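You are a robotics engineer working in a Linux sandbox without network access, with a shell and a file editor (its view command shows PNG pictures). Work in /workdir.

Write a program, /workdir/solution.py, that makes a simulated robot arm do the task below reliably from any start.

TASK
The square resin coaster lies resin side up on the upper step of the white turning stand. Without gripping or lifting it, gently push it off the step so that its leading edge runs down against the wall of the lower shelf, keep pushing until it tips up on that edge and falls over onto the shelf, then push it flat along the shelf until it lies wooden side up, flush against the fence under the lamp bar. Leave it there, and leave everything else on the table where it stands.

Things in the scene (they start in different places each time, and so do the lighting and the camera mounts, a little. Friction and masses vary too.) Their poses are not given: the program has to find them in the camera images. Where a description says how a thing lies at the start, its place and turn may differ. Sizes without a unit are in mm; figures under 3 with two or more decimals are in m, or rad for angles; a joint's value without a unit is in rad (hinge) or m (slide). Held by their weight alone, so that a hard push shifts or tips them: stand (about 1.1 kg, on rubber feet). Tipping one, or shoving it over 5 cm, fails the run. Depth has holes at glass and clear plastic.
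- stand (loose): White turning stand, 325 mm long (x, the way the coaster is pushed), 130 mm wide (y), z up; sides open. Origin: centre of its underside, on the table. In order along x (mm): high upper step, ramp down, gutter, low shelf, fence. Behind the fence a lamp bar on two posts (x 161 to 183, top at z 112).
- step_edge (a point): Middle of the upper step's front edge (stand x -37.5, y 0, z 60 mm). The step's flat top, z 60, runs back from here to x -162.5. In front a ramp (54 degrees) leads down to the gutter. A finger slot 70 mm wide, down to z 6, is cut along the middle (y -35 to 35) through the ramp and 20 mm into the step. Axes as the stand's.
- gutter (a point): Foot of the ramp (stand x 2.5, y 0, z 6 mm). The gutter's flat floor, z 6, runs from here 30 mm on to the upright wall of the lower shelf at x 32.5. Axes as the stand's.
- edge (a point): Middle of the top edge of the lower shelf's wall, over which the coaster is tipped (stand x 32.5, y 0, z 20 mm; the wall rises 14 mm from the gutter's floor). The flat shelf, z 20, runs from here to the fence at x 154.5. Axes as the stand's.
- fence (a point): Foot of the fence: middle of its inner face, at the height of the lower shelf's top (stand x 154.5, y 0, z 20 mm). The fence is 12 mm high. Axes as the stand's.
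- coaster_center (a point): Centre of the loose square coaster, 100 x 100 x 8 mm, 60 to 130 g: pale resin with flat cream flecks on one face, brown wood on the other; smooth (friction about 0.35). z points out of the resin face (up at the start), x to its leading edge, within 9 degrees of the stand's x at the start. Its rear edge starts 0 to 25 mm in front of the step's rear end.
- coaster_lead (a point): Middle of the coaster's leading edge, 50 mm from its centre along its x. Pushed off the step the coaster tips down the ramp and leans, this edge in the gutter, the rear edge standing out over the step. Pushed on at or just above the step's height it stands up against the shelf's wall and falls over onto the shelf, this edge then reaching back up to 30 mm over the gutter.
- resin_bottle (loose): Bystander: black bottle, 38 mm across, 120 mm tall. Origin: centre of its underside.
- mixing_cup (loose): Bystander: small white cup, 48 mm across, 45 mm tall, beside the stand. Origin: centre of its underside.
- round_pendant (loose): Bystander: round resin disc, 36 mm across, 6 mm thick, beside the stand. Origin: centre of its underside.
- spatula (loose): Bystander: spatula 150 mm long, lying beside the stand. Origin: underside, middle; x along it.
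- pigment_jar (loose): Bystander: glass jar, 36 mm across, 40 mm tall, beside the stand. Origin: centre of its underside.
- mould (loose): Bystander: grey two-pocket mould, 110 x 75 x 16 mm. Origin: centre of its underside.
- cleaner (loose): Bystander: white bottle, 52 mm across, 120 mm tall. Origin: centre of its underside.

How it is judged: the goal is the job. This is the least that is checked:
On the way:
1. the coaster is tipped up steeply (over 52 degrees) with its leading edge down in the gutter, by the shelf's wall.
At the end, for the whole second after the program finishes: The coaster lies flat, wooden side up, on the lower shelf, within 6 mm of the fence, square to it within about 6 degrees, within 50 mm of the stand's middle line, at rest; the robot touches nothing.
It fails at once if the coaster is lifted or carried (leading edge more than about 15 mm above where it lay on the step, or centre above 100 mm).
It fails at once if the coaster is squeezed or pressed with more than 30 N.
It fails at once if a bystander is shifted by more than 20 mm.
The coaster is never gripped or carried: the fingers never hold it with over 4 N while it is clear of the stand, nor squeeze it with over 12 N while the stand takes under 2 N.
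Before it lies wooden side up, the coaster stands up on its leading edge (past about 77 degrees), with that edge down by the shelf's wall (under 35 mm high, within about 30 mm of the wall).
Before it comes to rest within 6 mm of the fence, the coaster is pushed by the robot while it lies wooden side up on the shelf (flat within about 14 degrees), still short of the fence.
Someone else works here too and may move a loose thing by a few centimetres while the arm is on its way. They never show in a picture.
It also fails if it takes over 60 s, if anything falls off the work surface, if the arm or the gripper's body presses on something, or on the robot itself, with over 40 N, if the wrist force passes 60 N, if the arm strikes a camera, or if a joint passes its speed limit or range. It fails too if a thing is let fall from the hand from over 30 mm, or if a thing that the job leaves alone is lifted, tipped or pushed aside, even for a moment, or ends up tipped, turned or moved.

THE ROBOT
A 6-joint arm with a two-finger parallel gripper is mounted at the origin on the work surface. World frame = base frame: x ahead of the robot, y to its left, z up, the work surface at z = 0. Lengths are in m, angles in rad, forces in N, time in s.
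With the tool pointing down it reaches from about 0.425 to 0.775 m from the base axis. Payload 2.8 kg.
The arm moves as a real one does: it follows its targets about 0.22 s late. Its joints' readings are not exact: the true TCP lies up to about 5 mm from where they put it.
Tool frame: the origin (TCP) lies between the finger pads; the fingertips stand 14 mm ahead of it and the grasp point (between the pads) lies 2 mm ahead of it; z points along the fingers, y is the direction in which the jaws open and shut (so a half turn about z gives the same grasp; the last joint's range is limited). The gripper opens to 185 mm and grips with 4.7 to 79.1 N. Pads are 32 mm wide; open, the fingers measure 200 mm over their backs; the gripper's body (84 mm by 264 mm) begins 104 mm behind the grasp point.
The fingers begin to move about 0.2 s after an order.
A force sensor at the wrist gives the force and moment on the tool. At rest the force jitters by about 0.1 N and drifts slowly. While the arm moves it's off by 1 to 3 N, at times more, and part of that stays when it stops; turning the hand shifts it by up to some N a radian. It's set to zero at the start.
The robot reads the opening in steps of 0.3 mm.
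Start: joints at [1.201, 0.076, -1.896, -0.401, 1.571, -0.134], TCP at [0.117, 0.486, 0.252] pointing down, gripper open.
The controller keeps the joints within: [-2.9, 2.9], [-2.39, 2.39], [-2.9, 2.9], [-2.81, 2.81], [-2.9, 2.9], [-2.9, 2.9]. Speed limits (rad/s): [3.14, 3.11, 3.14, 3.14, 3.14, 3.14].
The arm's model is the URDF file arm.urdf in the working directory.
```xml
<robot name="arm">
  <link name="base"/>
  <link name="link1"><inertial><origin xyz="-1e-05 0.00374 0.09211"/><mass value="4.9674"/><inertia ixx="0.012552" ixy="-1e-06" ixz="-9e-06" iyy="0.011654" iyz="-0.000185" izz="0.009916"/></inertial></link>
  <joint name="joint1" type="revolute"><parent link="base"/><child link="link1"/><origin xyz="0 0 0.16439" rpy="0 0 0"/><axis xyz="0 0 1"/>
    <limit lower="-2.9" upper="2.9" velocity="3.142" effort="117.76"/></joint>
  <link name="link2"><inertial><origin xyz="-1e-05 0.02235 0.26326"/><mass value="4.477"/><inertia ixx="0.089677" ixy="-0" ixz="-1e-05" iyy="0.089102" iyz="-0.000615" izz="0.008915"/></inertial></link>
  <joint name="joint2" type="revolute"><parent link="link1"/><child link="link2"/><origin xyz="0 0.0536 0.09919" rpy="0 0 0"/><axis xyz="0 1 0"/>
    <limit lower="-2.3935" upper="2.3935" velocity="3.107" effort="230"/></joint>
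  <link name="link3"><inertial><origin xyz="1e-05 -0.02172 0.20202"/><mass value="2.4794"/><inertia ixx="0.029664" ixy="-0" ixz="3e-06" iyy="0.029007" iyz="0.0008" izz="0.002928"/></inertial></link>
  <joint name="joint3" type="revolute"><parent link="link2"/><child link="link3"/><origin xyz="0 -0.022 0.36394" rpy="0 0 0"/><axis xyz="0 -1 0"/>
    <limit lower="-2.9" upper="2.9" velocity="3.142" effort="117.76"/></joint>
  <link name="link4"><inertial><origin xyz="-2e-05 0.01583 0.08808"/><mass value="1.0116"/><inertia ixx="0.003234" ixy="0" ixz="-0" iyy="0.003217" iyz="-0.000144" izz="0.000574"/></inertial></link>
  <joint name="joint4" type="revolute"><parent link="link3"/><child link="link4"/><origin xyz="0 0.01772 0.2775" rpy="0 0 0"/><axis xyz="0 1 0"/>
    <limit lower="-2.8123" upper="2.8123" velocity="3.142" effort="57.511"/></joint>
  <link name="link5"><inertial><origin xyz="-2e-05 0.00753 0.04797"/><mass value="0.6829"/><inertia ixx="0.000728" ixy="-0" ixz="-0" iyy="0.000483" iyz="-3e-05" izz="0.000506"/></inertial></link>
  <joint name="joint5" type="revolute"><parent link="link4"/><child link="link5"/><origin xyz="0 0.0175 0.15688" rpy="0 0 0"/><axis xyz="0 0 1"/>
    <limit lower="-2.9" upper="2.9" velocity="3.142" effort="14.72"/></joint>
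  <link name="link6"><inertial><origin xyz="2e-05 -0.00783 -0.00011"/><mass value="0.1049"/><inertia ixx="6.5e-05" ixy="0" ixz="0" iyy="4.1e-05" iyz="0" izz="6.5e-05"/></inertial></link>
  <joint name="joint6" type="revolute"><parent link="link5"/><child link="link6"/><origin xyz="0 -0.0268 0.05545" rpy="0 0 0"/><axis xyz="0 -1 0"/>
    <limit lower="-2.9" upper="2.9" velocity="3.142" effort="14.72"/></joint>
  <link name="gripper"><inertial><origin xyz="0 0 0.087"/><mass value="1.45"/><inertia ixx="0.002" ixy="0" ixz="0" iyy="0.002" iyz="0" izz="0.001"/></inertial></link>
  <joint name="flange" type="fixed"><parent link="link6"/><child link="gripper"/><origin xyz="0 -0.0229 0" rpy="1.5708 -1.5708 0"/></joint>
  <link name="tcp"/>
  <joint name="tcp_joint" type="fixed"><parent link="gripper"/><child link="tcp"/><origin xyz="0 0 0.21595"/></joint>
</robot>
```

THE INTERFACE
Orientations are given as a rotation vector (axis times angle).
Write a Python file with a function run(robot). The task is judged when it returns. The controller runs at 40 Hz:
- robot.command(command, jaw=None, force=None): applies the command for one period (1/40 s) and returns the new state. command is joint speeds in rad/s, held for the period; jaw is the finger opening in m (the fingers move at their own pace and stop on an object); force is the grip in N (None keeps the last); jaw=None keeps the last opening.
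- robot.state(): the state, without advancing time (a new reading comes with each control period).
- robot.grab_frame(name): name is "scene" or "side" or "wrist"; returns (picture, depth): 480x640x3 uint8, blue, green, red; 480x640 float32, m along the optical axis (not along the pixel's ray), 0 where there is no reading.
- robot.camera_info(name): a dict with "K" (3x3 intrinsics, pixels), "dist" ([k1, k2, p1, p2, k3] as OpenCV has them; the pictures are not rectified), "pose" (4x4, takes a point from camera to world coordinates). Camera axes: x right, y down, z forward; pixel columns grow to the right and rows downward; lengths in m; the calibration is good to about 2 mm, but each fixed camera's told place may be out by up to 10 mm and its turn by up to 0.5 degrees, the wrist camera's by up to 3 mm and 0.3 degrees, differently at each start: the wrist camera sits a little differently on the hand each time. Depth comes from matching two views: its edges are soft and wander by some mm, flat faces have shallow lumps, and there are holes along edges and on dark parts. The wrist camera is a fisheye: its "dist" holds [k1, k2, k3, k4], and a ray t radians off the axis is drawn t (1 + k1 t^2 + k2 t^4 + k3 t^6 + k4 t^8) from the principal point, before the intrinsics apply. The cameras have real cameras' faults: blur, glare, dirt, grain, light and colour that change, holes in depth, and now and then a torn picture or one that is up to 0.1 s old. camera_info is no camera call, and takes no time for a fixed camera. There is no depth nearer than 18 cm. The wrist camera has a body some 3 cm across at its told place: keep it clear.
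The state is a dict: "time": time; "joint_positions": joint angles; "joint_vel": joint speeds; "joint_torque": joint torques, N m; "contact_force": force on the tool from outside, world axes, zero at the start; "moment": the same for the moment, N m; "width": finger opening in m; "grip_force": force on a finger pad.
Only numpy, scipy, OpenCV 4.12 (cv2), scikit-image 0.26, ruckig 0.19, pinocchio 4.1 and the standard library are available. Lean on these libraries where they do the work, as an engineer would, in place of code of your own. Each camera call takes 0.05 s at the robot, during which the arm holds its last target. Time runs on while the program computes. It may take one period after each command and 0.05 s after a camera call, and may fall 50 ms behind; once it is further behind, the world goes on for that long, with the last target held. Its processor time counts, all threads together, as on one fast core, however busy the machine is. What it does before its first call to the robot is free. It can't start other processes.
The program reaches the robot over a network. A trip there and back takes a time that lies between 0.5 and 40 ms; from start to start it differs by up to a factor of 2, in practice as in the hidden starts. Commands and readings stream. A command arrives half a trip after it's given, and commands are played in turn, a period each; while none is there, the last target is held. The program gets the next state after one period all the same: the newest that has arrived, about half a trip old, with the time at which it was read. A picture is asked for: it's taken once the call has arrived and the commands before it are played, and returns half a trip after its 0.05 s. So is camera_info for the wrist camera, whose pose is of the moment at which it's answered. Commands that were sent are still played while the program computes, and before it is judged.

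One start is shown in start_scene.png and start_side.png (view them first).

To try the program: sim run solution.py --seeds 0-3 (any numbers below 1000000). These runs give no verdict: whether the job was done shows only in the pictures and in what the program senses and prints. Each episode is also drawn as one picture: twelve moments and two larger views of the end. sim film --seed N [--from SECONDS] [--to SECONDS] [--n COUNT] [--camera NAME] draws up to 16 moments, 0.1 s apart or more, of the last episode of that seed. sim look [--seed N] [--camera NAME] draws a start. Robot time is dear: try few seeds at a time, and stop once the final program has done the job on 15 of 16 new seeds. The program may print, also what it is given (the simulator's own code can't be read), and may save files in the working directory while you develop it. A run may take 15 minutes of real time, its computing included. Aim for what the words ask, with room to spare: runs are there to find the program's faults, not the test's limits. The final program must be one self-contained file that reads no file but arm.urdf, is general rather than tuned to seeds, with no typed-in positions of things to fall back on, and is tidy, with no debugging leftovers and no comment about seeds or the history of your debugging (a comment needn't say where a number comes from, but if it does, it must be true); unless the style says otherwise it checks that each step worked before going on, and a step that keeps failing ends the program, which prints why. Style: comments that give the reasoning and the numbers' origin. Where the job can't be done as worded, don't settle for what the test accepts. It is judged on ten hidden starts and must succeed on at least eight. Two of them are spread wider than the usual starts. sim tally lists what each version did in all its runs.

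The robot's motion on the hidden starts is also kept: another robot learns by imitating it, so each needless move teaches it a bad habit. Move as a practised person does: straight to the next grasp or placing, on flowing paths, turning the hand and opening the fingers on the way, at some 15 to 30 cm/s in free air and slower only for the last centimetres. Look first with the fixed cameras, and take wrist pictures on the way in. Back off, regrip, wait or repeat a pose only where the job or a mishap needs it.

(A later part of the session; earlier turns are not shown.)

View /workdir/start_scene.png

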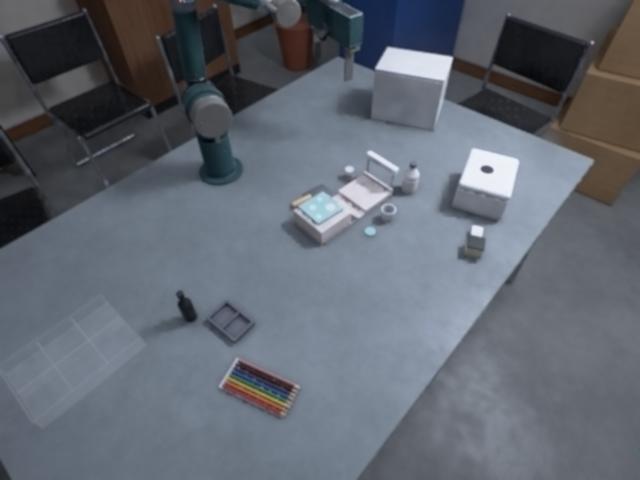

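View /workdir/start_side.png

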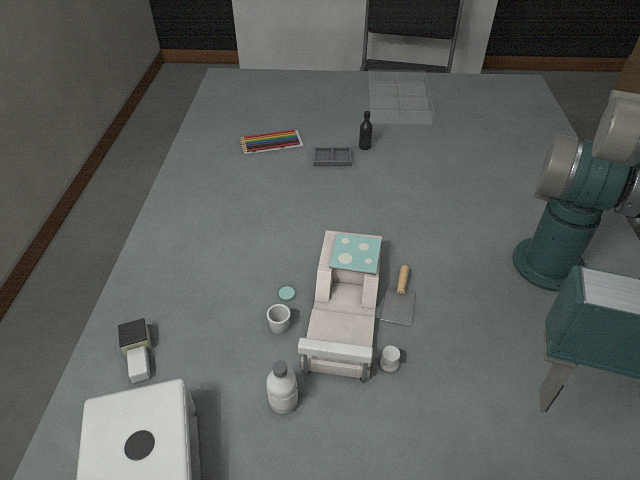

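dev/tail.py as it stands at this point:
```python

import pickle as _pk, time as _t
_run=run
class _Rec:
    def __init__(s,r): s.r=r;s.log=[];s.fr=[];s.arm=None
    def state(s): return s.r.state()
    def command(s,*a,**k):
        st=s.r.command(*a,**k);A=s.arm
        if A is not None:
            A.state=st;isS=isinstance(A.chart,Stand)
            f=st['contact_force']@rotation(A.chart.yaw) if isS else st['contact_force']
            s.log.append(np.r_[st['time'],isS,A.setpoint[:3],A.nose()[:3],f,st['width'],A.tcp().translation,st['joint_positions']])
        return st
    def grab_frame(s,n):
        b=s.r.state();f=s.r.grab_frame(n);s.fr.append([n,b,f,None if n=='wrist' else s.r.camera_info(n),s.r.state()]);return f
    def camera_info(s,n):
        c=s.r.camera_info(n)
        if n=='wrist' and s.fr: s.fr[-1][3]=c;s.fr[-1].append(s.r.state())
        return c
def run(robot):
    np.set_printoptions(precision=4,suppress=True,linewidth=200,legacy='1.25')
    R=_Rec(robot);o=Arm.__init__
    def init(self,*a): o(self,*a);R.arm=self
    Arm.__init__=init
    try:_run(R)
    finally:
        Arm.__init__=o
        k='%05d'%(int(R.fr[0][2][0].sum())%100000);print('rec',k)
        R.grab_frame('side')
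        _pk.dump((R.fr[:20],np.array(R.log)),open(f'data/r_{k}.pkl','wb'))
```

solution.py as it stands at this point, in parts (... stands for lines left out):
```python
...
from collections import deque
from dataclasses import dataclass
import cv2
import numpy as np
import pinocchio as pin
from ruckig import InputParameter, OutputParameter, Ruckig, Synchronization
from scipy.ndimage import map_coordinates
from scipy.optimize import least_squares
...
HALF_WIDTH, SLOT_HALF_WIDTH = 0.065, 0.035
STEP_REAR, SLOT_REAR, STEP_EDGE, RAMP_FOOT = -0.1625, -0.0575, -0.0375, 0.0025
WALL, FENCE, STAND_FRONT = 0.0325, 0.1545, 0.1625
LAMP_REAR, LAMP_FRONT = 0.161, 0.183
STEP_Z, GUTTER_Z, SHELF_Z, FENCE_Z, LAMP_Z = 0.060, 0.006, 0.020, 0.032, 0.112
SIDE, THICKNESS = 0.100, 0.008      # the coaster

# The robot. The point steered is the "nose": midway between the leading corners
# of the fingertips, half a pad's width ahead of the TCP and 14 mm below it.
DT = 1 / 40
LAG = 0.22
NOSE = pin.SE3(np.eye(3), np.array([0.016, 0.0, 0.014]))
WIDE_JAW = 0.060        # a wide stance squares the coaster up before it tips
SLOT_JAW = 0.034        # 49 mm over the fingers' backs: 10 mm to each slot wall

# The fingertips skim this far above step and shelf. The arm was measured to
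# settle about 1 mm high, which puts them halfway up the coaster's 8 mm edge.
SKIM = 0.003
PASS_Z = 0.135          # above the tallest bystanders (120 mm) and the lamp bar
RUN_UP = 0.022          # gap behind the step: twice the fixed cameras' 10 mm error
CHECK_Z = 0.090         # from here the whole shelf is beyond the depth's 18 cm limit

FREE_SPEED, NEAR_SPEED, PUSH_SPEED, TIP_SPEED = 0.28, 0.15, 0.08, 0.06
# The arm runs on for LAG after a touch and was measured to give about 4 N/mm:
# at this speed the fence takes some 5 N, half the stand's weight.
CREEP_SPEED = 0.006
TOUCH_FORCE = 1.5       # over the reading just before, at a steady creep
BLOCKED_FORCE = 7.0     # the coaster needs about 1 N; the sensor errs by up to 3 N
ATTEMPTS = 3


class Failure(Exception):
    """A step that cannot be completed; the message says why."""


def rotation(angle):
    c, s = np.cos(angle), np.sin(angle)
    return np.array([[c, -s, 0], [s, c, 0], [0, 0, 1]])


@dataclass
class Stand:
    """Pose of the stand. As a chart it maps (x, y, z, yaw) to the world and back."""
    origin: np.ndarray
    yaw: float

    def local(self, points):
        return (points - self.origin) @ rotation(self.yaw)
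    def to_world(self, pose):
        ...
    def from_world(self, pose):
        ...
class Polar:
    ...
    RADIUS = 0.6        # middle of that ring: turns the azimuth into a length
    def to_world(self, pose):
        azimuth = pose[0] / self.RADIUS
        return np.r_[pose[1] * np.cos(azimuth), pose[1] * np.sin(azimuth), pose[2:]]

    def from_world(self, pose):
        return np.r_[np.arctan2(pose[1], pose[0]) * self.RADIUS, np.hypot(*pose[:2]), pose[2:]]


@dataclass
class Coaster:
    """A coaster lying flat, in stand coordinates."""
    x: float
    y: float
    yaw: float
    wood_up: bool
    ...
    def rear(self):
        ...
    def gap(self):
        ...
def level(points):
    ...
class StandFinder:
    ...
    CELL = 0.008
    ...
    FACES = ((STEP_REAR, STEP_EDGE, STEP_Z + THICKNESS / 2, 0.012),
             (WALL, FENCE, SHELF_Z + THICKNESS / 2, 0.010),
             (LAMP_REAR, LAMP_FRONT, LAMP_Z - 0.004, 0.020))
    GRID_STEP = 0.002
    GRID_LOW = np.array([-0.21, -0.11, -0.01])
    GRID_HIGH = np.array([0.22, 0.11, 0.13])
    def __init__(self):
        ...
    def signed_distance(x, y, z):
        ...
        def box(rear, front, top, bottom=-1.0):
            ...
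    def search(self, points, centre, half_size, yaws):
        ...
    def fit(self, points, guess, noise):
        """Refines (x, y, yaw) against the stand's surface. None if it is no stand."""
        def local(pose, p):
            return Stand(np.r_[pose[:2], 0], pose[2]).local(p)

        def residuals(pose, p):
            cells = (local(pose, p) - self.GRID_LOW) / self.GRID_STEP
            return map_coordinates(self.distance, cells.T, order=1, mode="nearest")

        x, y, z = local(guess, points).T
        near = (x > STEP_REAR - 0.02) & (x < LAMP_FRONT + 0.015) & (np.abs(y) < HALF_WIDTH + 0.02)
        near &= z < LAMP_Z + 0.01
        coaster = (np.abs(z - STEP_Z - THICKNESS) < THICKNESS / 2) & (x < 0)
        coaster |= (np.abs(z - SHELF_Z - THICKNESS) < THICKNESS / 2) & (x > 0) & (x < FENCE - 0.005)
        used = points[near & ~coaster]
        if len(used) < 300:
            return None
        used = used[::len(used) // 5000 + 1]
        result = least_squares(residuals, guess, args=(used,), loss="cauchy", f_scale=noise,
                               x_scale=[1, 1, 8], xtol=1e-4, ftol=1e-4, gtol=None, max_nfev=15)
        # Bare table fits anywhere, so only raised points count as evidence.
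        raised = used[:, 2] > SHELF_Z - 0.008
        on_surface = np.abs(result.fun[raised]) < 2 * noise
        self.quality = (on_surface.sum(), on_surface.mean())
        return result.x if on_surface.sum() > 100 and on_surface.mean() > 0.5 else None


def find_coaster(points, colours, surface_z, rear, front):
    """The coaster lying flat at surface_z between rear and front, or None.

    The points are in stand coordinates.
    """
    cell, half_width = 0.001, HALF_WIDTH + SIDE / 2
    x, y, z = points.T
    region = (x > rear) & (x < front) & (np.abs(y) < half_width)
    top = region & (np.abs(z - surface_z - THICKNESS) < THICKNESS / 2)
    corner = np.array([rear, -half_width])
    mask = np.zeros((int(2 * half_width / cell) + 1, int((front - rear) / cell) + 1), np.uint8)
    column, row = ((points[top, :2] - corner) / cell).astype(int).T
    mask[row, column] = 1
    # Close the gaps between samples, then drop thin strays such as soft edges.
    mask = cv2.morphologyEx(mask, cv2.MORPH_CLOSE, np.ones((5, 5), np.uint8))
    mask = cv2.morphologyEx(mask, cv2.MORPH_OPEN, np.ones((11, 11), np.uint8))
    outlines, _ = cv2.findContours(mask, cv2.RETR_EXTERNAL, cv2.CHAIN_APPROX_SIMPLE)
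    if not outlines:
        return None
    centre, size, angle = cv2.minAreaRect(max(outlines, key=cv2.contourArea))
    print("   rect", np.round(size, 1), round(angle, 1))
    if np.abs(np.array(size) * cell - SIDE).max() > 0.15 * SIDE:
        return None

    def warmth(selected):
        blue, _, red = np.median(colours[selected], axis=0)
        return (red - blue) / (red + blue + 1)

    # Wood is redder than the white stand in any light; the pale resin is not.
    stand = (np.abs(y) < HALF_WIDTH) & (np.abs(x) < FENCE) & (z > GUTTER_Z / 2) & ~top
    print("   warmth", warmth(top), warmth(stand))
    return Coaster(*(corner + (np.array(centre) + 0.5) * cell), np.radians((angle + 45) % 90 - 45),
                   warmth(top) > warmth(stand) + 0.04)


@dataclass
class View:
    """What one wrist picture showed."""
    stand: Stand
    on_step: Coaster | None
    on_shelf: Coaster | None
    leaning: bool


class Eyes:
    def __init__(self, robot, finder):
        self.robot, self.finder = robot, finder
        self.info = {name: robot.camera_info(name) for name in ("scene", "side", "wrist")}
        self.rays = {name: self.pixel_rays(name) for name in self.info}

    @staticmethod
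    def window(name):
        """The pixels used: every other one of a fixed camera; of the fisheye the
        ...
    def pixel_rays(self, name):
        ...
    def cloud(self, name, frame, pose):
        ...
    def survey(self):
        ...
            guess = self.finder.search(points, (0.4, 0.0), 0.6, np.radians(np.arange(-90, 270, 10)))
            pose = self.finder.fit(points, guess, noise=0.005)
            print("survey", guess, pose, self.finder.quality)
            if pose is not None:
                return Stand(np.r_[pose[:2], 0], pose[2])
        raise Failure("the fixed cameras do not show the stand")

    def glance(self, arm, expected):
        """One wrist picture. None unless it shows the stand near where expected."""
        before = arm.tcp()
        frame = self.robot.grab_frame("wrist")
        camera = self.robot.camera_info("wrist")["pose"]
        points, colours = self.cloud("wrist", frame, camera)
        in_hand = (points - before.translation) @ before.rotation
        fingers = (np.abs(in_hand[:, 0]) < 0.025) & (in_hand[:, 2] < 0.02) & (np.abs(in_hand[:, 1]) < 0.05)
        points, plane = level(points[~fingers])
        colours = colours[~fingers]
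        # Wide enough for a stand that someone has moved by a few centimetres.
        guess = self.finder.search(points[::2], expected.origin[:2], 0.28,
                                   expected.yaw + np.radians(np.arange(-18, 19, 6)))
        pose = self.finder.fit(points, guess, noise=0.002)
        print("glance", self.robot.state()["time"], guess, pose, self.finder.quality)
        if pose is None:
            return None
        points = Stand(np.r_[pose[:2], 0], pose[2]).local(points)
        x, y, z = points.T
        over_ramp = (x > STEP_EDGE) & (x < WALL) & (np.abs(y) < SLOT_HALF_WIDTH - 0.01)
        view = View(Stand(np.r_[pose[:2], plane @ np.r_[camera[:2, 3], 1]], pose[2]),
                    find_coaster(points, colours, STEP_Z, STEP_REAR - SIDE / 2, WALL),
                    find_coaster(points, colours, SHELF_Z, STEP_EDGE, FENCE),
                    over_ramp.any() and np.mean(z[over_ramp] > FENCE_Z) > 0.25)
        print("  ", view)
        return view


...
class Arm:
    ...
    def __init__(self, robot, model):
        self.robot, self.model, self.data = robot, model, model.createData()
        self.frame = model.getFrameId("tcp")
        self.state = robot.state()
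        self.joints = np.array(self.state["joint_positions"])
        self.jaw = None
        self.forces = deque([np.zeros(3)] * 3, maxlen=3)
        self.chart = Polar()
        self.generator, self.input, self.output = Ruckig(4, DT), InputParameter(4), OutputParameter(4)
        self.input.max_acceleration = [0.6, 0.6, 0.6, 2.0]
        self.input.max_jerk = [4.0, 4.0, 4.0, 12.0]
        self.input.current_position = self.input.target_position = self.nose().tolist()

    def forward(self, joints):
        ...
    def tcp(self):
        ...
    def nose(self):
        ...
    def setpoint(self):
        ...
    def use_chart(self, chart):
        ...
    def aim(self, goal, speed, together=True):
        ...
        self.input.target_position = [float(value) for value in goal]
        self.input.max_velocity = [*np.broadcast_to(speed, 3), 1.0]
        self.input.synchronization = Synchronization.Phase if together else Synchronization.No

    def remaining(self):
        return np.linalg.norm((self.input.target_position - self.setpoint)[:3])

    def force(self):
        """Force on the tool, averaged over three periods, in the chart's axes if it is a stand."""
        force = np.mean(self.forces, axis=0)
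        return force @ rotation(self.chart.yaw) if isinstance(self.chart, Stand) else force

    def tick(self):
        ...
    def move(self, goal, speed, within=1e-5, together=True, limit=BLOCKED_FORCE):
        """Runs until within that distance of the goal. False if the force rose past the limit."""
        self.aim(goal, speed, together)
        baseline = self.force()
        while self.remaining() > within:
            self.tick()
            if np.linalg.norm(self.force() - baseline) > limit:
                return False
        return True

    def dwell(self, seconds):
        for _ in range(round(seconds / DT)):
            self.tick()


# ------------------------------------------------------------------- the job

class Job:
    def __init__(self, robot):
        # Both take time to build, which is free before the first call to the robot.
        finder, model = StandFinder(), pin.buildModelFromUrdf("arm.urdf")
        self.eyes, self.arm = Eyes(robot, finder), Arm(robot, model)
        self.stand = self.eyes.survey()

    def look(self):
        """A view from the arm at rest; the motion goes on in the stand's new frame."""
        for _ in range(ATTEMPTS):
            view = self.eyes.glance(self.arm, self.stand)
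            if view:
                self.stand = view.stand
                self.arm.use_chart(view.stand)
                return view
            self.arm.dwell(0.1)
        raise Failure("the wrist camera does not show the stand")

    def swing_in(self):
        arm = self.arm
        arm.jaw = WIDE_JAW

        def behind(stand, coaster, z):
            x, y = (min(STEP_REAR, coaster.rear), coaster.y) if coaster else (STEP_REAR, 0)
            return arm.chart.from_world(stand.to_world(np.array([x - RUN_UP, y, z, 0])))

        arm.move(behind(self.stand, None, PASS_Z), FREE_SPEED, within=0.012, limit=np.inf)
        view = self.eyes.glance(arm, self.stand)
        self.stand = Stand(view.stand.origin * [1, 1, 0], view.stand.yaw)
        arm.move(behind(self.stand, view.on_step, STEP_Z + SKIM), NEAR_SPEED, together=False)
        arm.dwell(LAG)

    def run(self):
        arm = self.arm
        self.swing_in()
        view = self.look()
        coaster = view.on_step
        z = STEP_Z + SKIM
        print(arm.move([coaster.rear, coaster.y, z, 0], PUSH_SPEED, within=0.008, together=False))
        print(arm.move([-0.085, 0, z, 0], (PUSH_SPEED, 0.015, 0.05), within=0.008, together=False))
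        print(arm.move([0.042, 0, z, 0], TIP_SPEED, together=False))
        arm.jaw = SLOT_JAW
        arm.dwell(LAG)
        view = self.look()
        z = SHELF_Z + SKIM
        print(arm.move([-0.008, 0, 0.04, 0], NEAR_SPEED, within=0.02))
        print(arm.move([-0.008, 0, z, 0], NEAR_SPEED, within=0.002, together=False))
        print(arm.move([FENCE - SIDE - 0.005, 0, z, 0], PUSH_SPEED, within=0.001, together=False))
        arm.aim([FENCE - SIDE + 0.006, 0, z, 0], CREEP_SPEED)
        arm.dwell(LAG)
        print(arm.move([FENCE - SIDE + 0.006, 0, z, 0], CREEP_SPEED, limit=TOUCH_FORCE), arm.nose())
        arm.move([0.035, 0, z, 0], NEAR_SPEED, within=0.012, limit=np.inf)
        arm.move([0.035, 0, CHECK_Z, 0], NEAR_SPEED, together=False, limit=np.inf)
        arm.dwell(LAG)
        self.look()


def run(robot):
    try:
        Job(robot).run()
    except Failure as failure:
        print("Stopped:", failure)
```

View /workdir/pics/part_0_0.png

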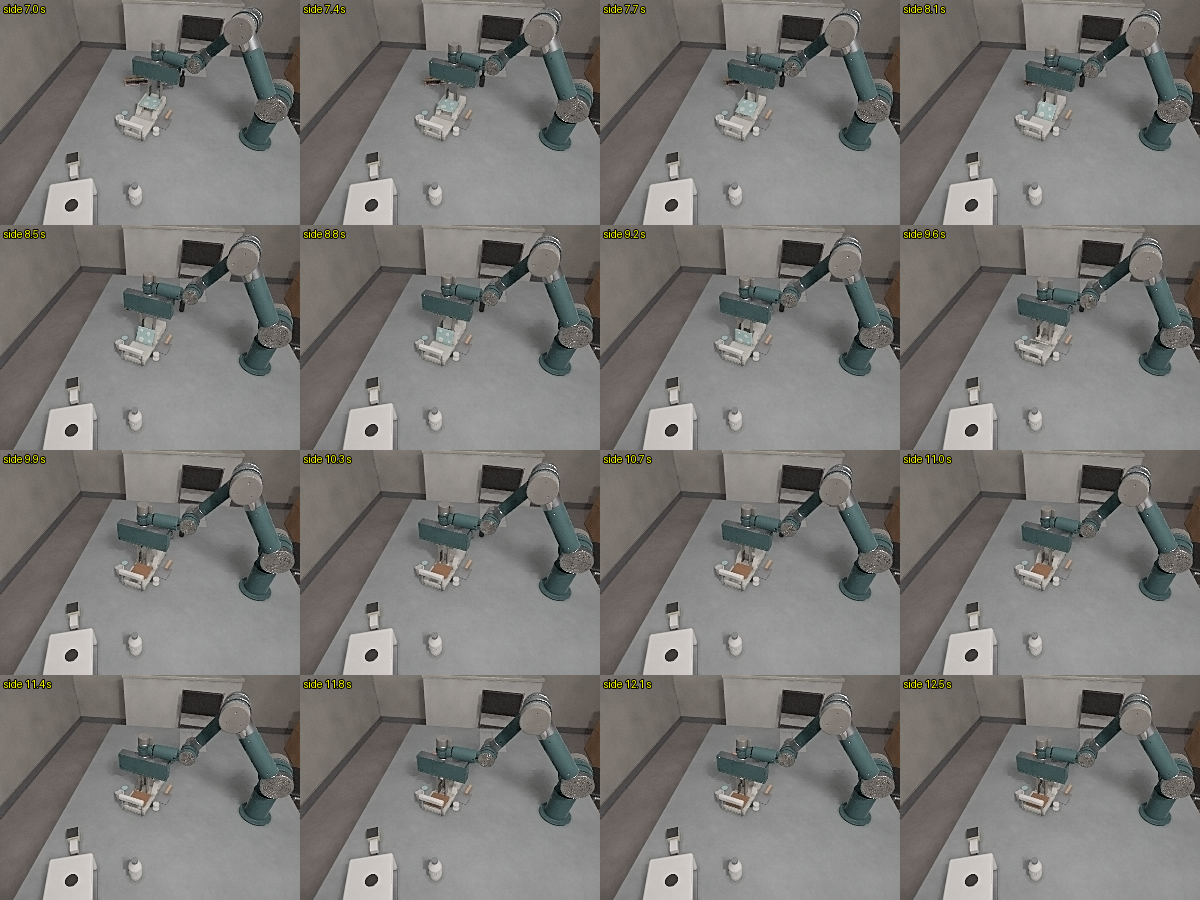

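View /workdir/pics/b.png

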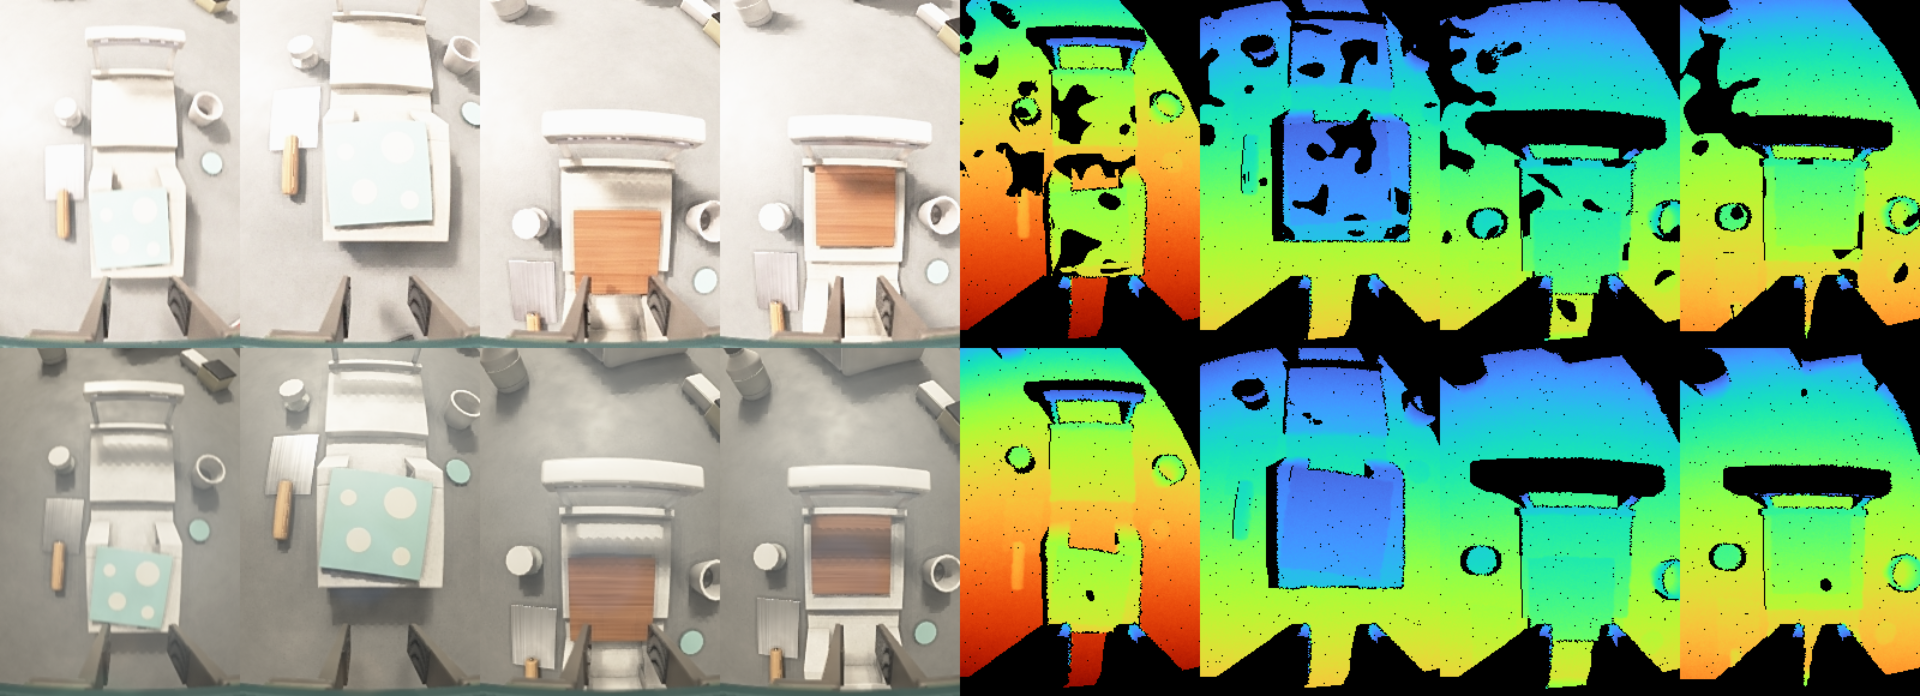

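```bash
cd /workdir; cat > dev/z.py <<'E'
import pickle,sys;sys.path.insert(0,'.')
from solution import *
np.set_printoptions(precision=4,suppress=True,linewidth=200,legacy='1.25')
m=pin.buildModelFromUrdf('arm.urdf');d=m.createData()
def fk(q): pin.framesForwardKinematics(m,d,q);return d.oMf[m.getFrameId('tcp')].homogeneous.copy()
for k in sys.argv[1:]:
    fr,L=pickle.load(open(f'data/r_{k}.pkl','rb'))
    S=L[L[:,1]>0];print(np.round(S[::5][:52,[0,2,5,6,4,7]].T*[[1],[1e3],[1e3],[1e3],[1e3],[1e3]],1).T.tolist())
    for f in fr:
        if f[0]=='wrist':print(f[1]['time'],f[4]['time'],f[5]['time'],(np.linalg.inv(fk(f[5]['joint_positions']))@f[3]['pose'])[:3,3])
E
python dev/z.py 34322 50801
```

```text
[[5.7, -195.0, -195.3, 9.6, 64.4, 66.6], [5.8, -192.7, -195.3, 9.7, 63.3, 66.0], [5.9, -184.3, -195.2, 9.9, 63.0, 65.2], [6.1, -174.3, -191.2, 10.3, 63.0, 64.0], [6.2, -164.3, -181.9, 10.6, 63.0, 62.3], [6.3, -154.3, -171.3, 10.9, 63.0, 61.2], [6.4, -145.9, -161.2, 10.3, 63.0, 62.3], [6.6, -136.4, -151.9, 9.6, 63.0, 63.2], [6.7, -126.4, -142.8, 8.3, 63.0, 63.5], [6.8, -116.4, -133.1, 7.0, 63.0, 63.5], [6.9, -106.4, -123.1, 5.9, 63.0, 63.5], [7.1, -96.4, -113.2, 3.5, 63.0, 64.6], [7.2, -87.7, -103.4, 0.6, 63.0, 65.7], [7.3, -82.3, -94.1, -0.4, 63.0, 64.9], [7.4, -75.3, -86.8, -0.6, 63.0, 64.2], [7.6, -67.8, -80.2, -0.8, 63.0, 64.0], [7.7, -60.3, -73.0, -0.9, 63.0, 64.0], [7.8, -52.8, -65.5, -1.0, 63.0, 64.0], [7.9, -45.3, -57.9, -1.0, 63.0, 64.0], [8.1, -37.8, -50.4, -0.9, 63.0, 64.0], [8.2, -30.3, -43.6, -0.8, 63.0, 64.0], [8.3, -22.8, -35.8, -0.2, 63.0, 63.3], [8.4, -15.3, -28.0, -0.4, 63.0, 63.5], [8.6, -7.8, -20.4, -0.5, 63.0, 63.6], [8.7, -0.3, -12.9, -0.6, 63.0, 63.6], [8.8, 7.2, -5.5, -0.6, 63.0, 63.7], [8.9, 14.7, 2.2, -0.7, 63.0, 63.7], [9.1, 22.2, 9.6, -0.7, 63.0, 63.7], [9.2, 29.7, 17.1, -0.7, 63.0, 63.7], [9.3, 37.1, 24.6, -0.7, 63.0, 63.7], [9.4, 41.7, 32.0, -0.7, 63.0, 63.8], [9.6, 42.0, 37.9, -0.7, 63.0, 63.8], [9.7, 42.0, 40.7, -0.7, 63.0, 63.8], [9.9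, 42.5, 42.4, 1.5, 62.5, 63.4], [10.0, 37.5, 42.4, 1.5, 60.3, 63.3], [10.1, 24.1, 41.8, 1.7, 54.3, 62.0], [10.2, 7.6, 33.5, -1.1, 46.9, 60.0], [10.4, -4.4, 18.8, -0.7, 39.8, 52.7], [10.5, -7.9, 4.8, -0.8, 30.1, 45.2], [10.6, -8.0, -3.5, -1.0, 23.8, 36.9], [10.7, -5.8, -6.4, -0.4, 23.0, 28.9], [10.9, 2.7, -6.6, -0.4, 23.0, 25.2], [11.0, 12.7, -3.5, -0.4, 23.0, 24.0], [11.1, 22.7, 5.3, 1.0, 23.0, 22.8], [11.2, 32.7, 15.7, 0.6, 23.0, 23.0], [11.4, 42.6, 26.1, -1.0, 23.0, 24.1], [11.5, 48.8, 36.1, -1.0, 23.0, 24.0], [11.6, 49.1, 44.0, -0.9, 23.0, 23.9], [11.7, 49.3, 47.6, -0.8, 23.0, 23.8], [11.9, 50.0, 48.7, -0.8, 23.0, 23.8], [12.0, 50.8, 49.3, -0.8, 23.0, 23.8], [12.1, 51.5, 50.1, -0.8, 23.0, 23.8]]
4.4583 4.5083 4.5083 [ 0.0746 -0.0189 -0.1959]
5.6083 5.6583 5.6583 [ 0.0746 -0.0189 -0.1959]
9.7333 9.7833 9.7917 [ 0.0746 -0.0189 -0.1959]
14.5417 14.5917 14.5917 [ 0.0746 -0.0189 -0.1959]
[[5.4, -195.8, -195.9, 2.5, 64.3, 66.4], [5.5, -193.6, -195.9, 2.6, 63.2, 65.8], [5.6, -185.1, -195.7, 3.5, 63.0, 64.9], [5.8, -175.1, -192.0, 5.0, 63.0, 63.3], [5.9, -165.1, -182.9, 5.5, 63.0, 62.1], [6.0, -155.6, -172.3, 5.7, 63.0, 61.4], [6.1, -145.7, -162.2, 5.1, 63.0, 62.4], [6.3, -135.7, -152.2, 4.5, 63.0, 62.8], [6.4, -125.7, -142.3, 3.5, 63.0, 63.2], [6.5, -115.7, -132.6, 0.3, 63.0, 65.7], [6.6, -105.7, -122.6, -0.9, 63.0, 65.7], [6.8, -95.7, -112.6, -0.8, 63.0, 64.6], [6.9, -87.2, -102.6, -0.7, 63.0, 64.1], [7.0, -81.9, -93.4, -0.8, 63.0, 64.0], [7.1, -74.8, -86.3, -0.7, 63.0, 63.9], [7.3, -67.3, -79.6, -0.7, 63.0, 63.8], [7.4, -59.8, -72.4, -0.7, 63.0, 63.8], [7.5, -52.3, -64.8, -0.7, 63.0, 63.8], [7.6, -44.8, -57.3, -0.7, 63.0, 63.8], [7.8, -37.3, -49.8, -0.7, 63.0, 63.8], [7.9, -29.8, -42.8, -1.0, 63.0, 64.0], [8.0, -22.3, -35.2, -0.9, 63.0, 63.9], [8.1, -14.8, -27.4, -0.6, 63.0, 63.7], [8.3, -7.3, -19.8, -0.6, 63.0, 63.7], [8.4, 0.2, -12.3, -0.6, 63.0, 63.7], [8.5, 7.7, -4.8, -0.7, 63.0, 63.8], [8.6, 15.2, 2.7, -0.7, 63.0, 63.8], [8.8, 22.7, 10.2, -0.7, 63.0, 63.8], [8.9,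 30.2, 17.7, -0.7, 63.0, 63.8], [9.0, 37.6, 25.2, -0.7, 63.0, 63.8], [9.1, 41.8, 32.5, -0.7, 63.0, 63.8], [9.3, 42.0, 38.3, -0.7, 63.0, 63.8], [9.4, 42.0, 40.8, -0.6, 63.0, 63.8], [9.6, 41.0, 41.3, 0.4, 62.3, 63.4], [9.7, 34.3, 41.3, 0.5, 59.3, 63.3], [9.8, 19.8, 39.9, -0.2, 52.6, 62.6], [10.0, 3.8, 30.0, -1.2, 45.3, 58.6], [10.1, -6.0, 14.8, -0.6, 36.3, 50.8], [10.2, -8.0, 1.9, -0.9, 26.7, 42.7], [10.3, -7.7, -4.8, -0.7, 23.1, 33.5], [10.4, -2.9, -6.7, -0.3, 23.0, 26.9], [10.6, 6.7, -6.4, -0.4, 23.0, 24.5], [10.7, 16.7, -0.9, 1.1, 23.0, 22.5], [10.8, 26.7, 9.2, -0.3, 23.0, 23.4], [11.0, 36.7, 19.8, -1.0, 23.0, 24.1], [11.1, 45.9, 30.1, -0.9, 23.0, 24.0], [11.2, 49.3, 39.7, -0.8, 23.0, 23.9], [11.3, 48.9, 45.9, -0.8, 23.0, 23.9], [11.4, 49.6, 48.1, -0.7, 23.0, 23.8], [11.6, 50.3, 48.9, -0.7, 23.0, 23.8], [11.7, 51.1, 49.7, -0.7, 23.0, 23.8], [11.8, 51.8, 50.6, -0.7, 23.0, 23.8]]
4.1167 4.1667 4.1667 [ 0.0746 -0.0189 -0.1959]
5.2667 5.3167 5.3167 [ 0.0746 -0.0189 -0.1959]
9.4167 9.4667 9.475 [ 0.0746 -0.0189 -0.1959]
14.175 14.225 14.225 [ 0.0746 -0.0189 -0.1959]
```

```bash
cd /workdir; cat > dev/edit1.py <<'E'
s=open('solution.py').read()
def between(a,b,new):
    global s
    i=s.index(a);j=s.index(b,i);s=s[:i]+new+s[j:]
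def rep(a,b):
    global s
    assert s.count(a)==1,a
    s=s.replace(a,b)
between('def find_coaster','@dataclass\nclass View','''def find_coaster(points, colours, surface_z, rear, front):
    """The coaster lying flat on the surface at surface_z between rear and front, or None.

    The points are in stand coordinates. Those at the height of its top vote for
    a square that covers them, all others against. Holes in the depth, which
    glare leaves on the pale resin, then cost nothing.
    """
    cell, half_width = 0.001, HALF_WIDTH + SIDE / 2
    x, y, z = points.T
    region = (x > rear) & (x < front) & (np.abs(y) < half_width)
    top = region & (np.abs(z - surface_z - THICKNESS) < THICKNESS / 2)
    if top.sum() < MIN_COASTER_POINTS:
        return None
    corner = np.array([rear, -half_width])
    size = (int((front - rear) / cell) + 1, int(2 * half_width / cell) + 1)
    column, row = ((points[region, :2] - corner) / cell).astype(int).T
    votes = np.bincount(row * size[0] + column, np.where(top[region], 1, -1), size[0] * size[1])
    votes = votes.reshape(size[::-1]).astype(np.float32)
    best_score = -np.inf
    for degrees in np.arange(-24, 25, 1.5):
        turn = cv2.getRotationMatrix2D((size[0] / 2, size[1] / 2), degrees, 1)
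        # An odd box has a middle cell; the blur picks the middle of a flat peak.
        sums = cv2.boxFilter(cv2.warpAffine(votes, turn, size), -1, (round(SIDE / cell) + 1,) * 2,
                             normalize=False, borderType=cv2.BORDER_CONSTANT)
        _, score, _, place = cv2.minMaxLoc(cv2.GaussianBlur(sums, (5, 5), 0))
        if score > best_score:
            best_score, yaw = score, np.radians(degrees)
            centre = corner + (cv2.invertAffineTransform(turn) @ [*place, 1] + 0.5) * cell
    in_square = np.abs(((points - np.r_[centre, 0]) @ rotation(yaw))[:, :2]).max(axis=1) < SIDE / 2
    face = in_square & top
    print("   sq", face.sum(), (in_square & region).sum())
    if face.sum() < max(MIN_COASTER_POINTS, 0.8 * (in_square & region).sum()):
        return None

    def warmth(selected):
        blue, _, red = np.median(colours[selected], axis=0)
        return (red - blue) / (red + blue + 1)

    # Compared with the white stand, to cancel the colour of the light. Wood was
    # measured at over 0.1 warmer than the stand, the resin always cooler.
    stand = (np.abs(y) < HALF_WIDTH) & (np.abs(x) < FENCE) & (z > GUTTER_Z / 2) & ~in_square
    print("   warmth", warmth(face) - warmth(stand))
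    return Coaster(*centre, yaw, warmth(face) > warmth(stand) + 0.03)


''')
rep('''        coaster |= (np.abs(z - SHELF_Z - THICKNESS) < THICKNESS / 2) & (x > 0) & (x < FENCE - 0.005)
''','''        coaster |= (np.abs(z - SHELF_Z - THICKNESS) < THICKNESS / 2) & (x > 0)
''')
rep('''ATTEMPTS = 3
''','''ATTEMPTS = 3
MIN_COASTER_POINTS = 500        # the whole face gives 3000 to 7000 wrist pixels
''')
rep('''    def __init__(self, robot, finder):
        self.robot, self.finder = robot, finder
''','''    """Turns the three cameras' pictures into poses of stand and coaster."""

    def __init__(self, robot, arm, finder):
        self.robot, self.arm, self.finder = robot, arm, finder
''')
rep('''        self.rays = {name: self.pixel_rays(name) for name in self.info}
''','''        self.rays = {name: self.pixel_rays(name) for name in self.info}
        # The arm is still at rest, so the told pose gives the camera's place on the hand.
        self.mount = arm.tcp().inverse().homogeneous @ self.info["wrist"]["pose"]
''')
between('    def glance','        points, plane = level','''    def glance(self, expected):
        """One wrist picture. None unless it shows the stand near where expected."""
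        # The picture is taken as the call arrives, so the last joint readings
        # suit it better than a pose asked for afterwards.
        hand = self.arm.tcp()
        camera = hand.homogeneous @ self.mount
        points, colours = self.cloud("wrist", self.robot.grab_frame("wrist"), camera)
        fingers = (np.abs((points - hand.translation) @ hand.rotation) < [0.025, 0.05, 0.02]).all(axis=1)
''')
rep('''        self.jaw = None
''','''        self.jaw = None
''')
between('class Job:','def run(robot):','''class Job:
    def __init__(self, robot):
        # Both take time to build, which is free before the first call to the robot.
        finder, model = StandFinder(), pin.buildModelFromUrdf("arm.urdf")
        self.arm = Arm(robot, model)
        self.eyes = Eyes(robot, self.arm, finder)
        self.stand = self.eyes.survey()
        self.skim = SKIM

    def look(self):
        """Stand and coaster from the arm at rest; motion goes on in the stand's new frame."""
        self.arm.dwell(LAG)
        for _ in range(ATTEMPTS + 1):
            view = self.eyes.glance(self.stand)
            if view and (view.on_step or view.on_shelf or view.leaning):
                self.stand = view.stand
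                self.arm.use_chart(view.stand)
                return view
            self.arm.dwell(0.15)        # a torn picture, or a coaster still falling
        raise Failure("the wrist camera does not show the coaster on the stand")

    def travel(self, goal, speed, **options):
        """A move through free air, where any contact is unforeseen."""
        if not self.arm.move(goal, speed, limit=COLLISION_FORCE, **options):
            self.arm.move(self.arm.nose() + [0, 0, 0.02, 0], NEAR_SPEED, limit=np.inf)
            raise Failure("the hand met something in free air")

    @staticmethod
    def hover(coaster):
        """Where the first stroke starts: behind the coaster, or else behind the step."""
        x, y = (coaster.rear, coaster.rear_y) if coaster else (STEP_REAR, 0.0)
        return np.array([x - RUN_UP, y, HOVER_Z, 0.0])

    def swing_in(self):
        """Round the base and over the stand to behind the coaster, in one move."""
        arm = self.arm
        arm.jaw = WIDE_JAW
        above = self.stand.to_world(np.array([STEP_REAR - 0.01, 0, PASS_Z, 0]))
        self.travel(arm.chart.from_world(above), FREE_SPEED, within=0.02)
        # The stand may have been moved since the survey: this picture bends the descent.
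        view = self.eyes.glance(self.stand)
        if view:
            self.stand = Stand(view.stand.origin * [1, 1, 0], view.stand.yaw)
        goal = self.stand.to_world(self.hover(view and view.on_step))
        self.travel(arm.chart.from_world(goal), NEAR_SPEED, together=False)
        return self.look()

    def stroke(self, coaster):
        """Pushes the coaster off the step, upright and over. False if blocked.

        With no coaster given it is taken to lean on the ramp already.
        """
        arm, z = self.arm, STEP_Z + self.skim
        y = 0.0
        if coaster:
            # It needs both rails beside the slot under it as it tips, so it is
            # steered to the middle, at a slant well inside the friction cone of 0.35.
            room = 0.25 * max(TIP_OFF - coaster.rear, 0)
            y = coaster.rear_y - np.clip(coaster.rear_y, -room, room)
            if not (arm.move([coaster.rear + 0.01, coaster.rear_y, z, 0], PUSH_SPEED, 0.012, together=False)
                    and arm.move([max(TIP_OFF, coaster.rear) + 0.01, y, z, 0], PUSH_SPEED, 0.012)):
                return False
        return arm.move([TOPPLE, y, z, 0], TIP_SPEED, together=False)

    def turn_over(self, view):
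        """Strokes until the coaster lies on the shelf; returns the view that shows it."""
        arm = self.arm
        for _ in range(ATTEMPTS):
            start = self.hover(view.on_step)
            # Only a late shift of stand or coaster leaves too little run-up to line up in.
            offset = arm.setpoint - start
            if offset[0] > 0.01 or abs(offset[1]) > 0.01 or abs(offset[3]) > 0.1:
                self.travel(start, NEAR_SPEED, within=0.002)
            if self.stroke(view.on_step):
                arm.jaw = SLOT_JAW
                view = self.look()
                if view.on_shelf:
                    return view
                if view.on_step:        # the fingers rode over it
                    self.skim -= SKIM_CHANGE
            else:                       # they caught on the step
                self.skim += SKIM_CHANGE
            print("The coaster did not go over; trying again.")
            arm.jaw = WIDE_JAW
            x, y = arm.nose()[:2]
            arm.move([x - 0.03, y, CLEAR_Z, 0], NEAR_SPEED, within=0.015, limit=np.inf)
            self.travel([start[0], start[1], CLEAR_Z, 0], FREE_SPEED, within=0.02)
            self.travel(start, NEAR_SPEED, together=False)
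            view = self.look()
            if view.on_shelf:
                return view
        raise Failure("the coaster would not turn over")

    def push_home(self, coaster):
        """Dips behind the coaster, pushes until the fence is felt, and lifts clear."""
        arm, z = self.arm, SHELF_Z + self.skim
        x = coaster.rear - 0.013
        y = 0.0 if x - PAD_WIDTH < RAMP_FOOT else coaster.rear_y     # keep to the slot
        home = FENCE - SIDE
        arm.jaw = SLOT_JAW
        # Back over the coaster's edge first, then down, with the corner rounded.
        free = (arm.move([x, y, SHELF_Z + 0.02, 0], NEAR_SPEED, within=0.02)
                and arm.move([x, y, z, 0], NEAR_SPEED, within=0.002, together=False)
                and arm.move([home - CREEP_RANGE, y, z, 0], PUSH_SPEED, within=0.001, together=False))
        if free:
            felt = not arm.move([home + 2 * CREEP_RANGE, y, z, 0], CREEP_SPEED, limit=TOUCH_FORCE)
            print("felt", felt, arm.nose())
        elif arm.nose()[0] < WALL + CREEP_RANGE:        # caught on the shelf's wall
            self.skim += SKIM_CHANGE
        # Leave the edge before rising, so that the fingers cannot lift it.
        x = arm.nose()[0] - 0.015
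        arm.move([x, y, arm.setpoint[2], 0], NEAR_SPEED, within=0.009, limit=np.inf)
        arm.move([x, y, CHECK_Z, 0], NEAR_SPEED, together=False, limit=np.inf)

    def run(self):
        view = self.swing_in()
        if not view.on_shelf:
            view = self.turn_over(view)
        for attempt in range(ATTEMPTS + 1):
            coaster = view.on_shelf
            if not coaster:
                raise Failure("the coaster no longer lies flat on the shelf")
            if not coaster.wood_up:
                raise Failure("the coaster lies resin side up on the shelf, where no push can turn it")
            if coaster.gap < FLUSH_GAP and abs(coaster.yaw) < FLUSH_YAW:
                print(f"Done: wooden side up, {max(coaster.gap, 0) * 1000:.0f} mm from the fence.")
                return
            if attempt < ATTEMPTS:
                self.push_home(coaster)
                view = self.look()
        raise Failure("the coaster would not lie flush against the fence")


''')
rep('''    @property
    def gap''','''    @property
    def rear_y(self):
        """y of the middle of its rear edge."""
        return self.y - SIDE / 2 * np.sin(self.yaw)

    @property
    def gap''')
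between('PASS_Z =','FREE_SPEED','''SKIM_CHANGE = 0.0015    # correction after a push that caught, or that missed the edge
PASS_Z = 0.135          # above the tallest bystanders (120 mm) and the lamp bar
CLEAR_Z = 0.115         # above a coaster standing in the gutter (106 mm)
HOVER_Z = 0.074         # above the coaster on the step by more than the arm's 5 mm error
CHECK_Z = 0.090         # from here the whole shelf is beyond the depth's 18 cm limit
RUN_UP = 0.032          # way the nose needs to sink from HOVER_Z before it meets the coaster
TIP_OFF = STEP_EDGE - SIDE / 2      # the nose's x when the coaster's centre leaves the step
# The coaster overbalances about 6 degrees past upright, with the nose at x 29 mm.
TOPPLE = 0.042
CREEP_RANGE = 0.004     # the wrist camera's 3 mm error and 1 mm for the fit
FLUSH_GAP, FLUSH_YAW = 0.003, np.radians(3.5)       # about half of what the task allows

''')
rep('''NOSE = pin.SE3(np.eye(3), np.array([0.016, 0.0, 0.014]))''','''PAD_WIDTH = 0.032
NOSE = pin.SE3(np.eye(3), np.array([PAD_WIDTH / 2, 0.0, 0.014]))''')
rep('''TOUCH_FORCE = 1.5       # over the reading just before, at a steady creep
''','''TOUCH_FORCE = 2.0       # over the reading just before; at a creep the sensor is quiet
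COLLISION_FORCE = 12.0  # well over the sensor's error in fast moves
''')
rep('''        self.forces = deque([np.zeros(3)] * 3, maxlen=3)''','''        self.forces = deque([np.zeros(3)], maxlen=20)''')
between('    def force(self)','    def tick','')
rep('''        baseline = self.force()
''','''        baseline = np.median(self.forces, axis=0)
''')
rep('''            if np.linalg.norm(self.force() - baseline) > limit:
''','''            # Three periods' mean: a brief knock or a spike of noise is no blockage.
            if np.linalg.norm(np.mean(list(self.forces)[-3:], axis=0) - baseline) > limit:
''')
open('solution.py','w').write(s)
E
python dev/edit1.py; sed -i "s/st\['joint_positions'\]\])/st['joint_positions'],A.joints])/" dev/tail.py
cat > dev/off.py <<'E'
import pickle,time,sys;sys.path.insert(0,'.')
from solution import *
np.set_printoptions(precision=4,suppress=True,linewidth=200,legacy='1.25')
F=StandFinder();model=pin.buildModelFromUrdf('arm.urdf')
class R:
    def __init__(s,fr):s.fr=fr;s.cur={n:[f for f in fr if f[0]==n][-1 if n=='wrist' else 0] for n in('scene','side','wrist')};s.i=5
    def camera_info(s,n):return s.cur[n][3]
    def grab_frame(s,n):return s.cur[n][2]
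    def state(s):return s.cur['wrist'][s.i]
for k in sys.argv[1:]:
    fr,L=pickle.load(open(f'data/r_{k}.pkl','rb'))
    w=[f for f in fr if f[0]=='wrist']
    r=R(fr)
    if len(w[-1])<6:
        w[-1][3]=L.cam if 0 else pickle.load(open(f'data/c_{k}.pkl','rb'))[0];w[-1].append(pickle.load(open(f'data/c_{k}.pkl','rb'))[1])
    A=Arm(r,model);E=Eyes(r,A,F);S=E.survey();r.i=1
    for f in w:
        r.cur['wrist']=f;A.state=f[1];t=time.process_time();v=E.glance(S);print('     t',time.process_time()-t)
        if v:S=v.stand
E
python - <<'E'
s=open('dev/tail.py').read()
s=s.replace("        if n=='wrist' and s.fr: s.fr[-1][3]=c;s.fr[-1].append(s.r.state())","        if n=='wrist': s.c=(c,s.r.state())")
s=s.replace("        R.grab_frame('side')\n","        R.grab_frame('side');_pk.dump(R.c,open(f'data/c_{k}.pkl','wb'))\n")
open('dev/tail.py','w').write(s)
E
OMP_NUM_THREADS=1 python dev/off.py 34322 50801
```

```text
survey [ 0.588  -0.084   1.2217] [ 0.5887 -0.0851  1.2782] (1582, 0.9224489795918367)
glance 4.4583 [ 0.5847 -0.0891  1.2782] [ 0.5909 -0.0872  1.2913] (2703, 0.9557991513437057)
   sq 2928 2935
   warmth -0.024415131906421104
   View(stand=Stand(origin=array([ 0.5909, -0.0872, -0.0014]), yaw=1.2913115178235863), on_step=Coaster(x=-0.09373303074434707, y=0.010156878287553336, yaw=0.07853981633974483, wood_up=False), on_shelf=None, leaning=False)
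     t 0.06222933000000008
glance 5.6083 [ 0.5949 -0.0832  1.2913] [ 0.5909 -0.0868  1.2928] (2136, 0.988431281813975)
   sq 5339 5339
   warmth -0.018194883587237712
   View(stand=Stand(origin=array([ 0.5909, -0.0868, -0.001 ]), yaw=1.2927876152007027), on_step=Coaster(x=-0.09373303074434707, y=0.010156878287553336, yaw=0.07853981633974483, wood_up=False), on_shelf=None, leaning=False)
     t 0.04900768000000011
glance 9.7333 [ 0.5949 -0.0828  1.2928] [ 0.5924 -0.0885  1.2971] (1841, 0.951421188630491)
   sq 4335 4384
   warmth 0.2213728746856636
   View(stand=Stand(origin=array([ 0.5924, -0.0885, -0.001 ]), yaw=1.2971061410137297), on_step=None, on_shelf=Coaster(x=0.055, y=0.0005000000000000004, yaw=0.0, wood_up=True), leaning=False)
     t 0.04474200000000006
glance 14.5417 [ 0.5884 -0.0925  1.2971] [ 0.5919 -0.0887  1.2919] (1112, 0.9243557772236076)
   sq 4300 4303
   warmth 0.2841026749650127
   View(stand=Stand(origin=array([ 0.5919, -0.0887, -0.0011]), yaw=1.2919056152554416), on_step=None, on_shelf=Coaster(x=0.10500000000000001, y=0.0005000000000000004, yaw=0.0, wood_up=True), leaning=False)
     t 0.04478513999999989
survey [ 0.652  -0.004   1.3963] [ 0.6524 -0.0049  1.327 ] (1605, 0.8652291105121294)
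glance 4.1167 [ 0.6404 -0.0169  1.327 ] [ 0.6416 -0.0125  1.3303] (2249, 0.9607005553182401)
   sq 3697 3720
   warmth -0.06738192280028771
   View(stand=Stand(origin=array([ 0.6416, -0.0125, -0.0009]), yaw=1.3303060202572206), on_step=Coaster(x=-0.098588133133188, y=0.004783874075635033, yaw=-0.1308996938995747, wood_up=False), on_shelf=None, leaning=False)
     t 0.05836401000000002
glance 5.2667 [ 0.6376 -0.0085  1.3303] [ 0.6415 -0.0121  1.3317] (2551, 0.9926070038910506)
   sq 6987 6993
   warmth -0.053136301989150085
   View(stand=Stand(origin=array([ 0.6415, -0.0121, -0.0009]), yaw=1.3316756332559354), on_step=Coaster(x=-0.09746616207959413, y=0.005644792744788796, yaw=-0.1308996938995747, wood_up=False), on_shelf=None, leaning=False)
     t 0.05918038000000014
glance 9.4167 [ 0.6375 -0.0161  1.3317] [ 0.6422 -0.0123  1.3303] (2230, 0.9566709566709567)
   sq 4398 4446
   warmth 0.17376775271512113
   View(stand=Stand(origin=array([ 0.6422, -0.0123, -0.0009]), yaw=1.3303274242667662), on_step=None, on_shelf=Coaster(x=0.055, y=0.006499999999999992, yaw=0.0, wood_up=True), leaning=False)
     t 0.05082578999999998
glance 14.175 [ 0.6382 -0.0163  1.3303] [ 0.6424 -0.0127  1.3346] (1264, 0.9356032568467801)
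   sq 4248 4257
   warmth 0.10929120369268838
   View(stand=Stand(origin=array([ 0.6424, -0.0127, -0.0009]), yaw=1.3345584261454122), on_step=None, on_shelf=Coaster(x=0.10500000000000001, y=0.005499999999999991, yaw=0.0, wood_up=True), leaning=False)
     t 0.04648815000000006
```

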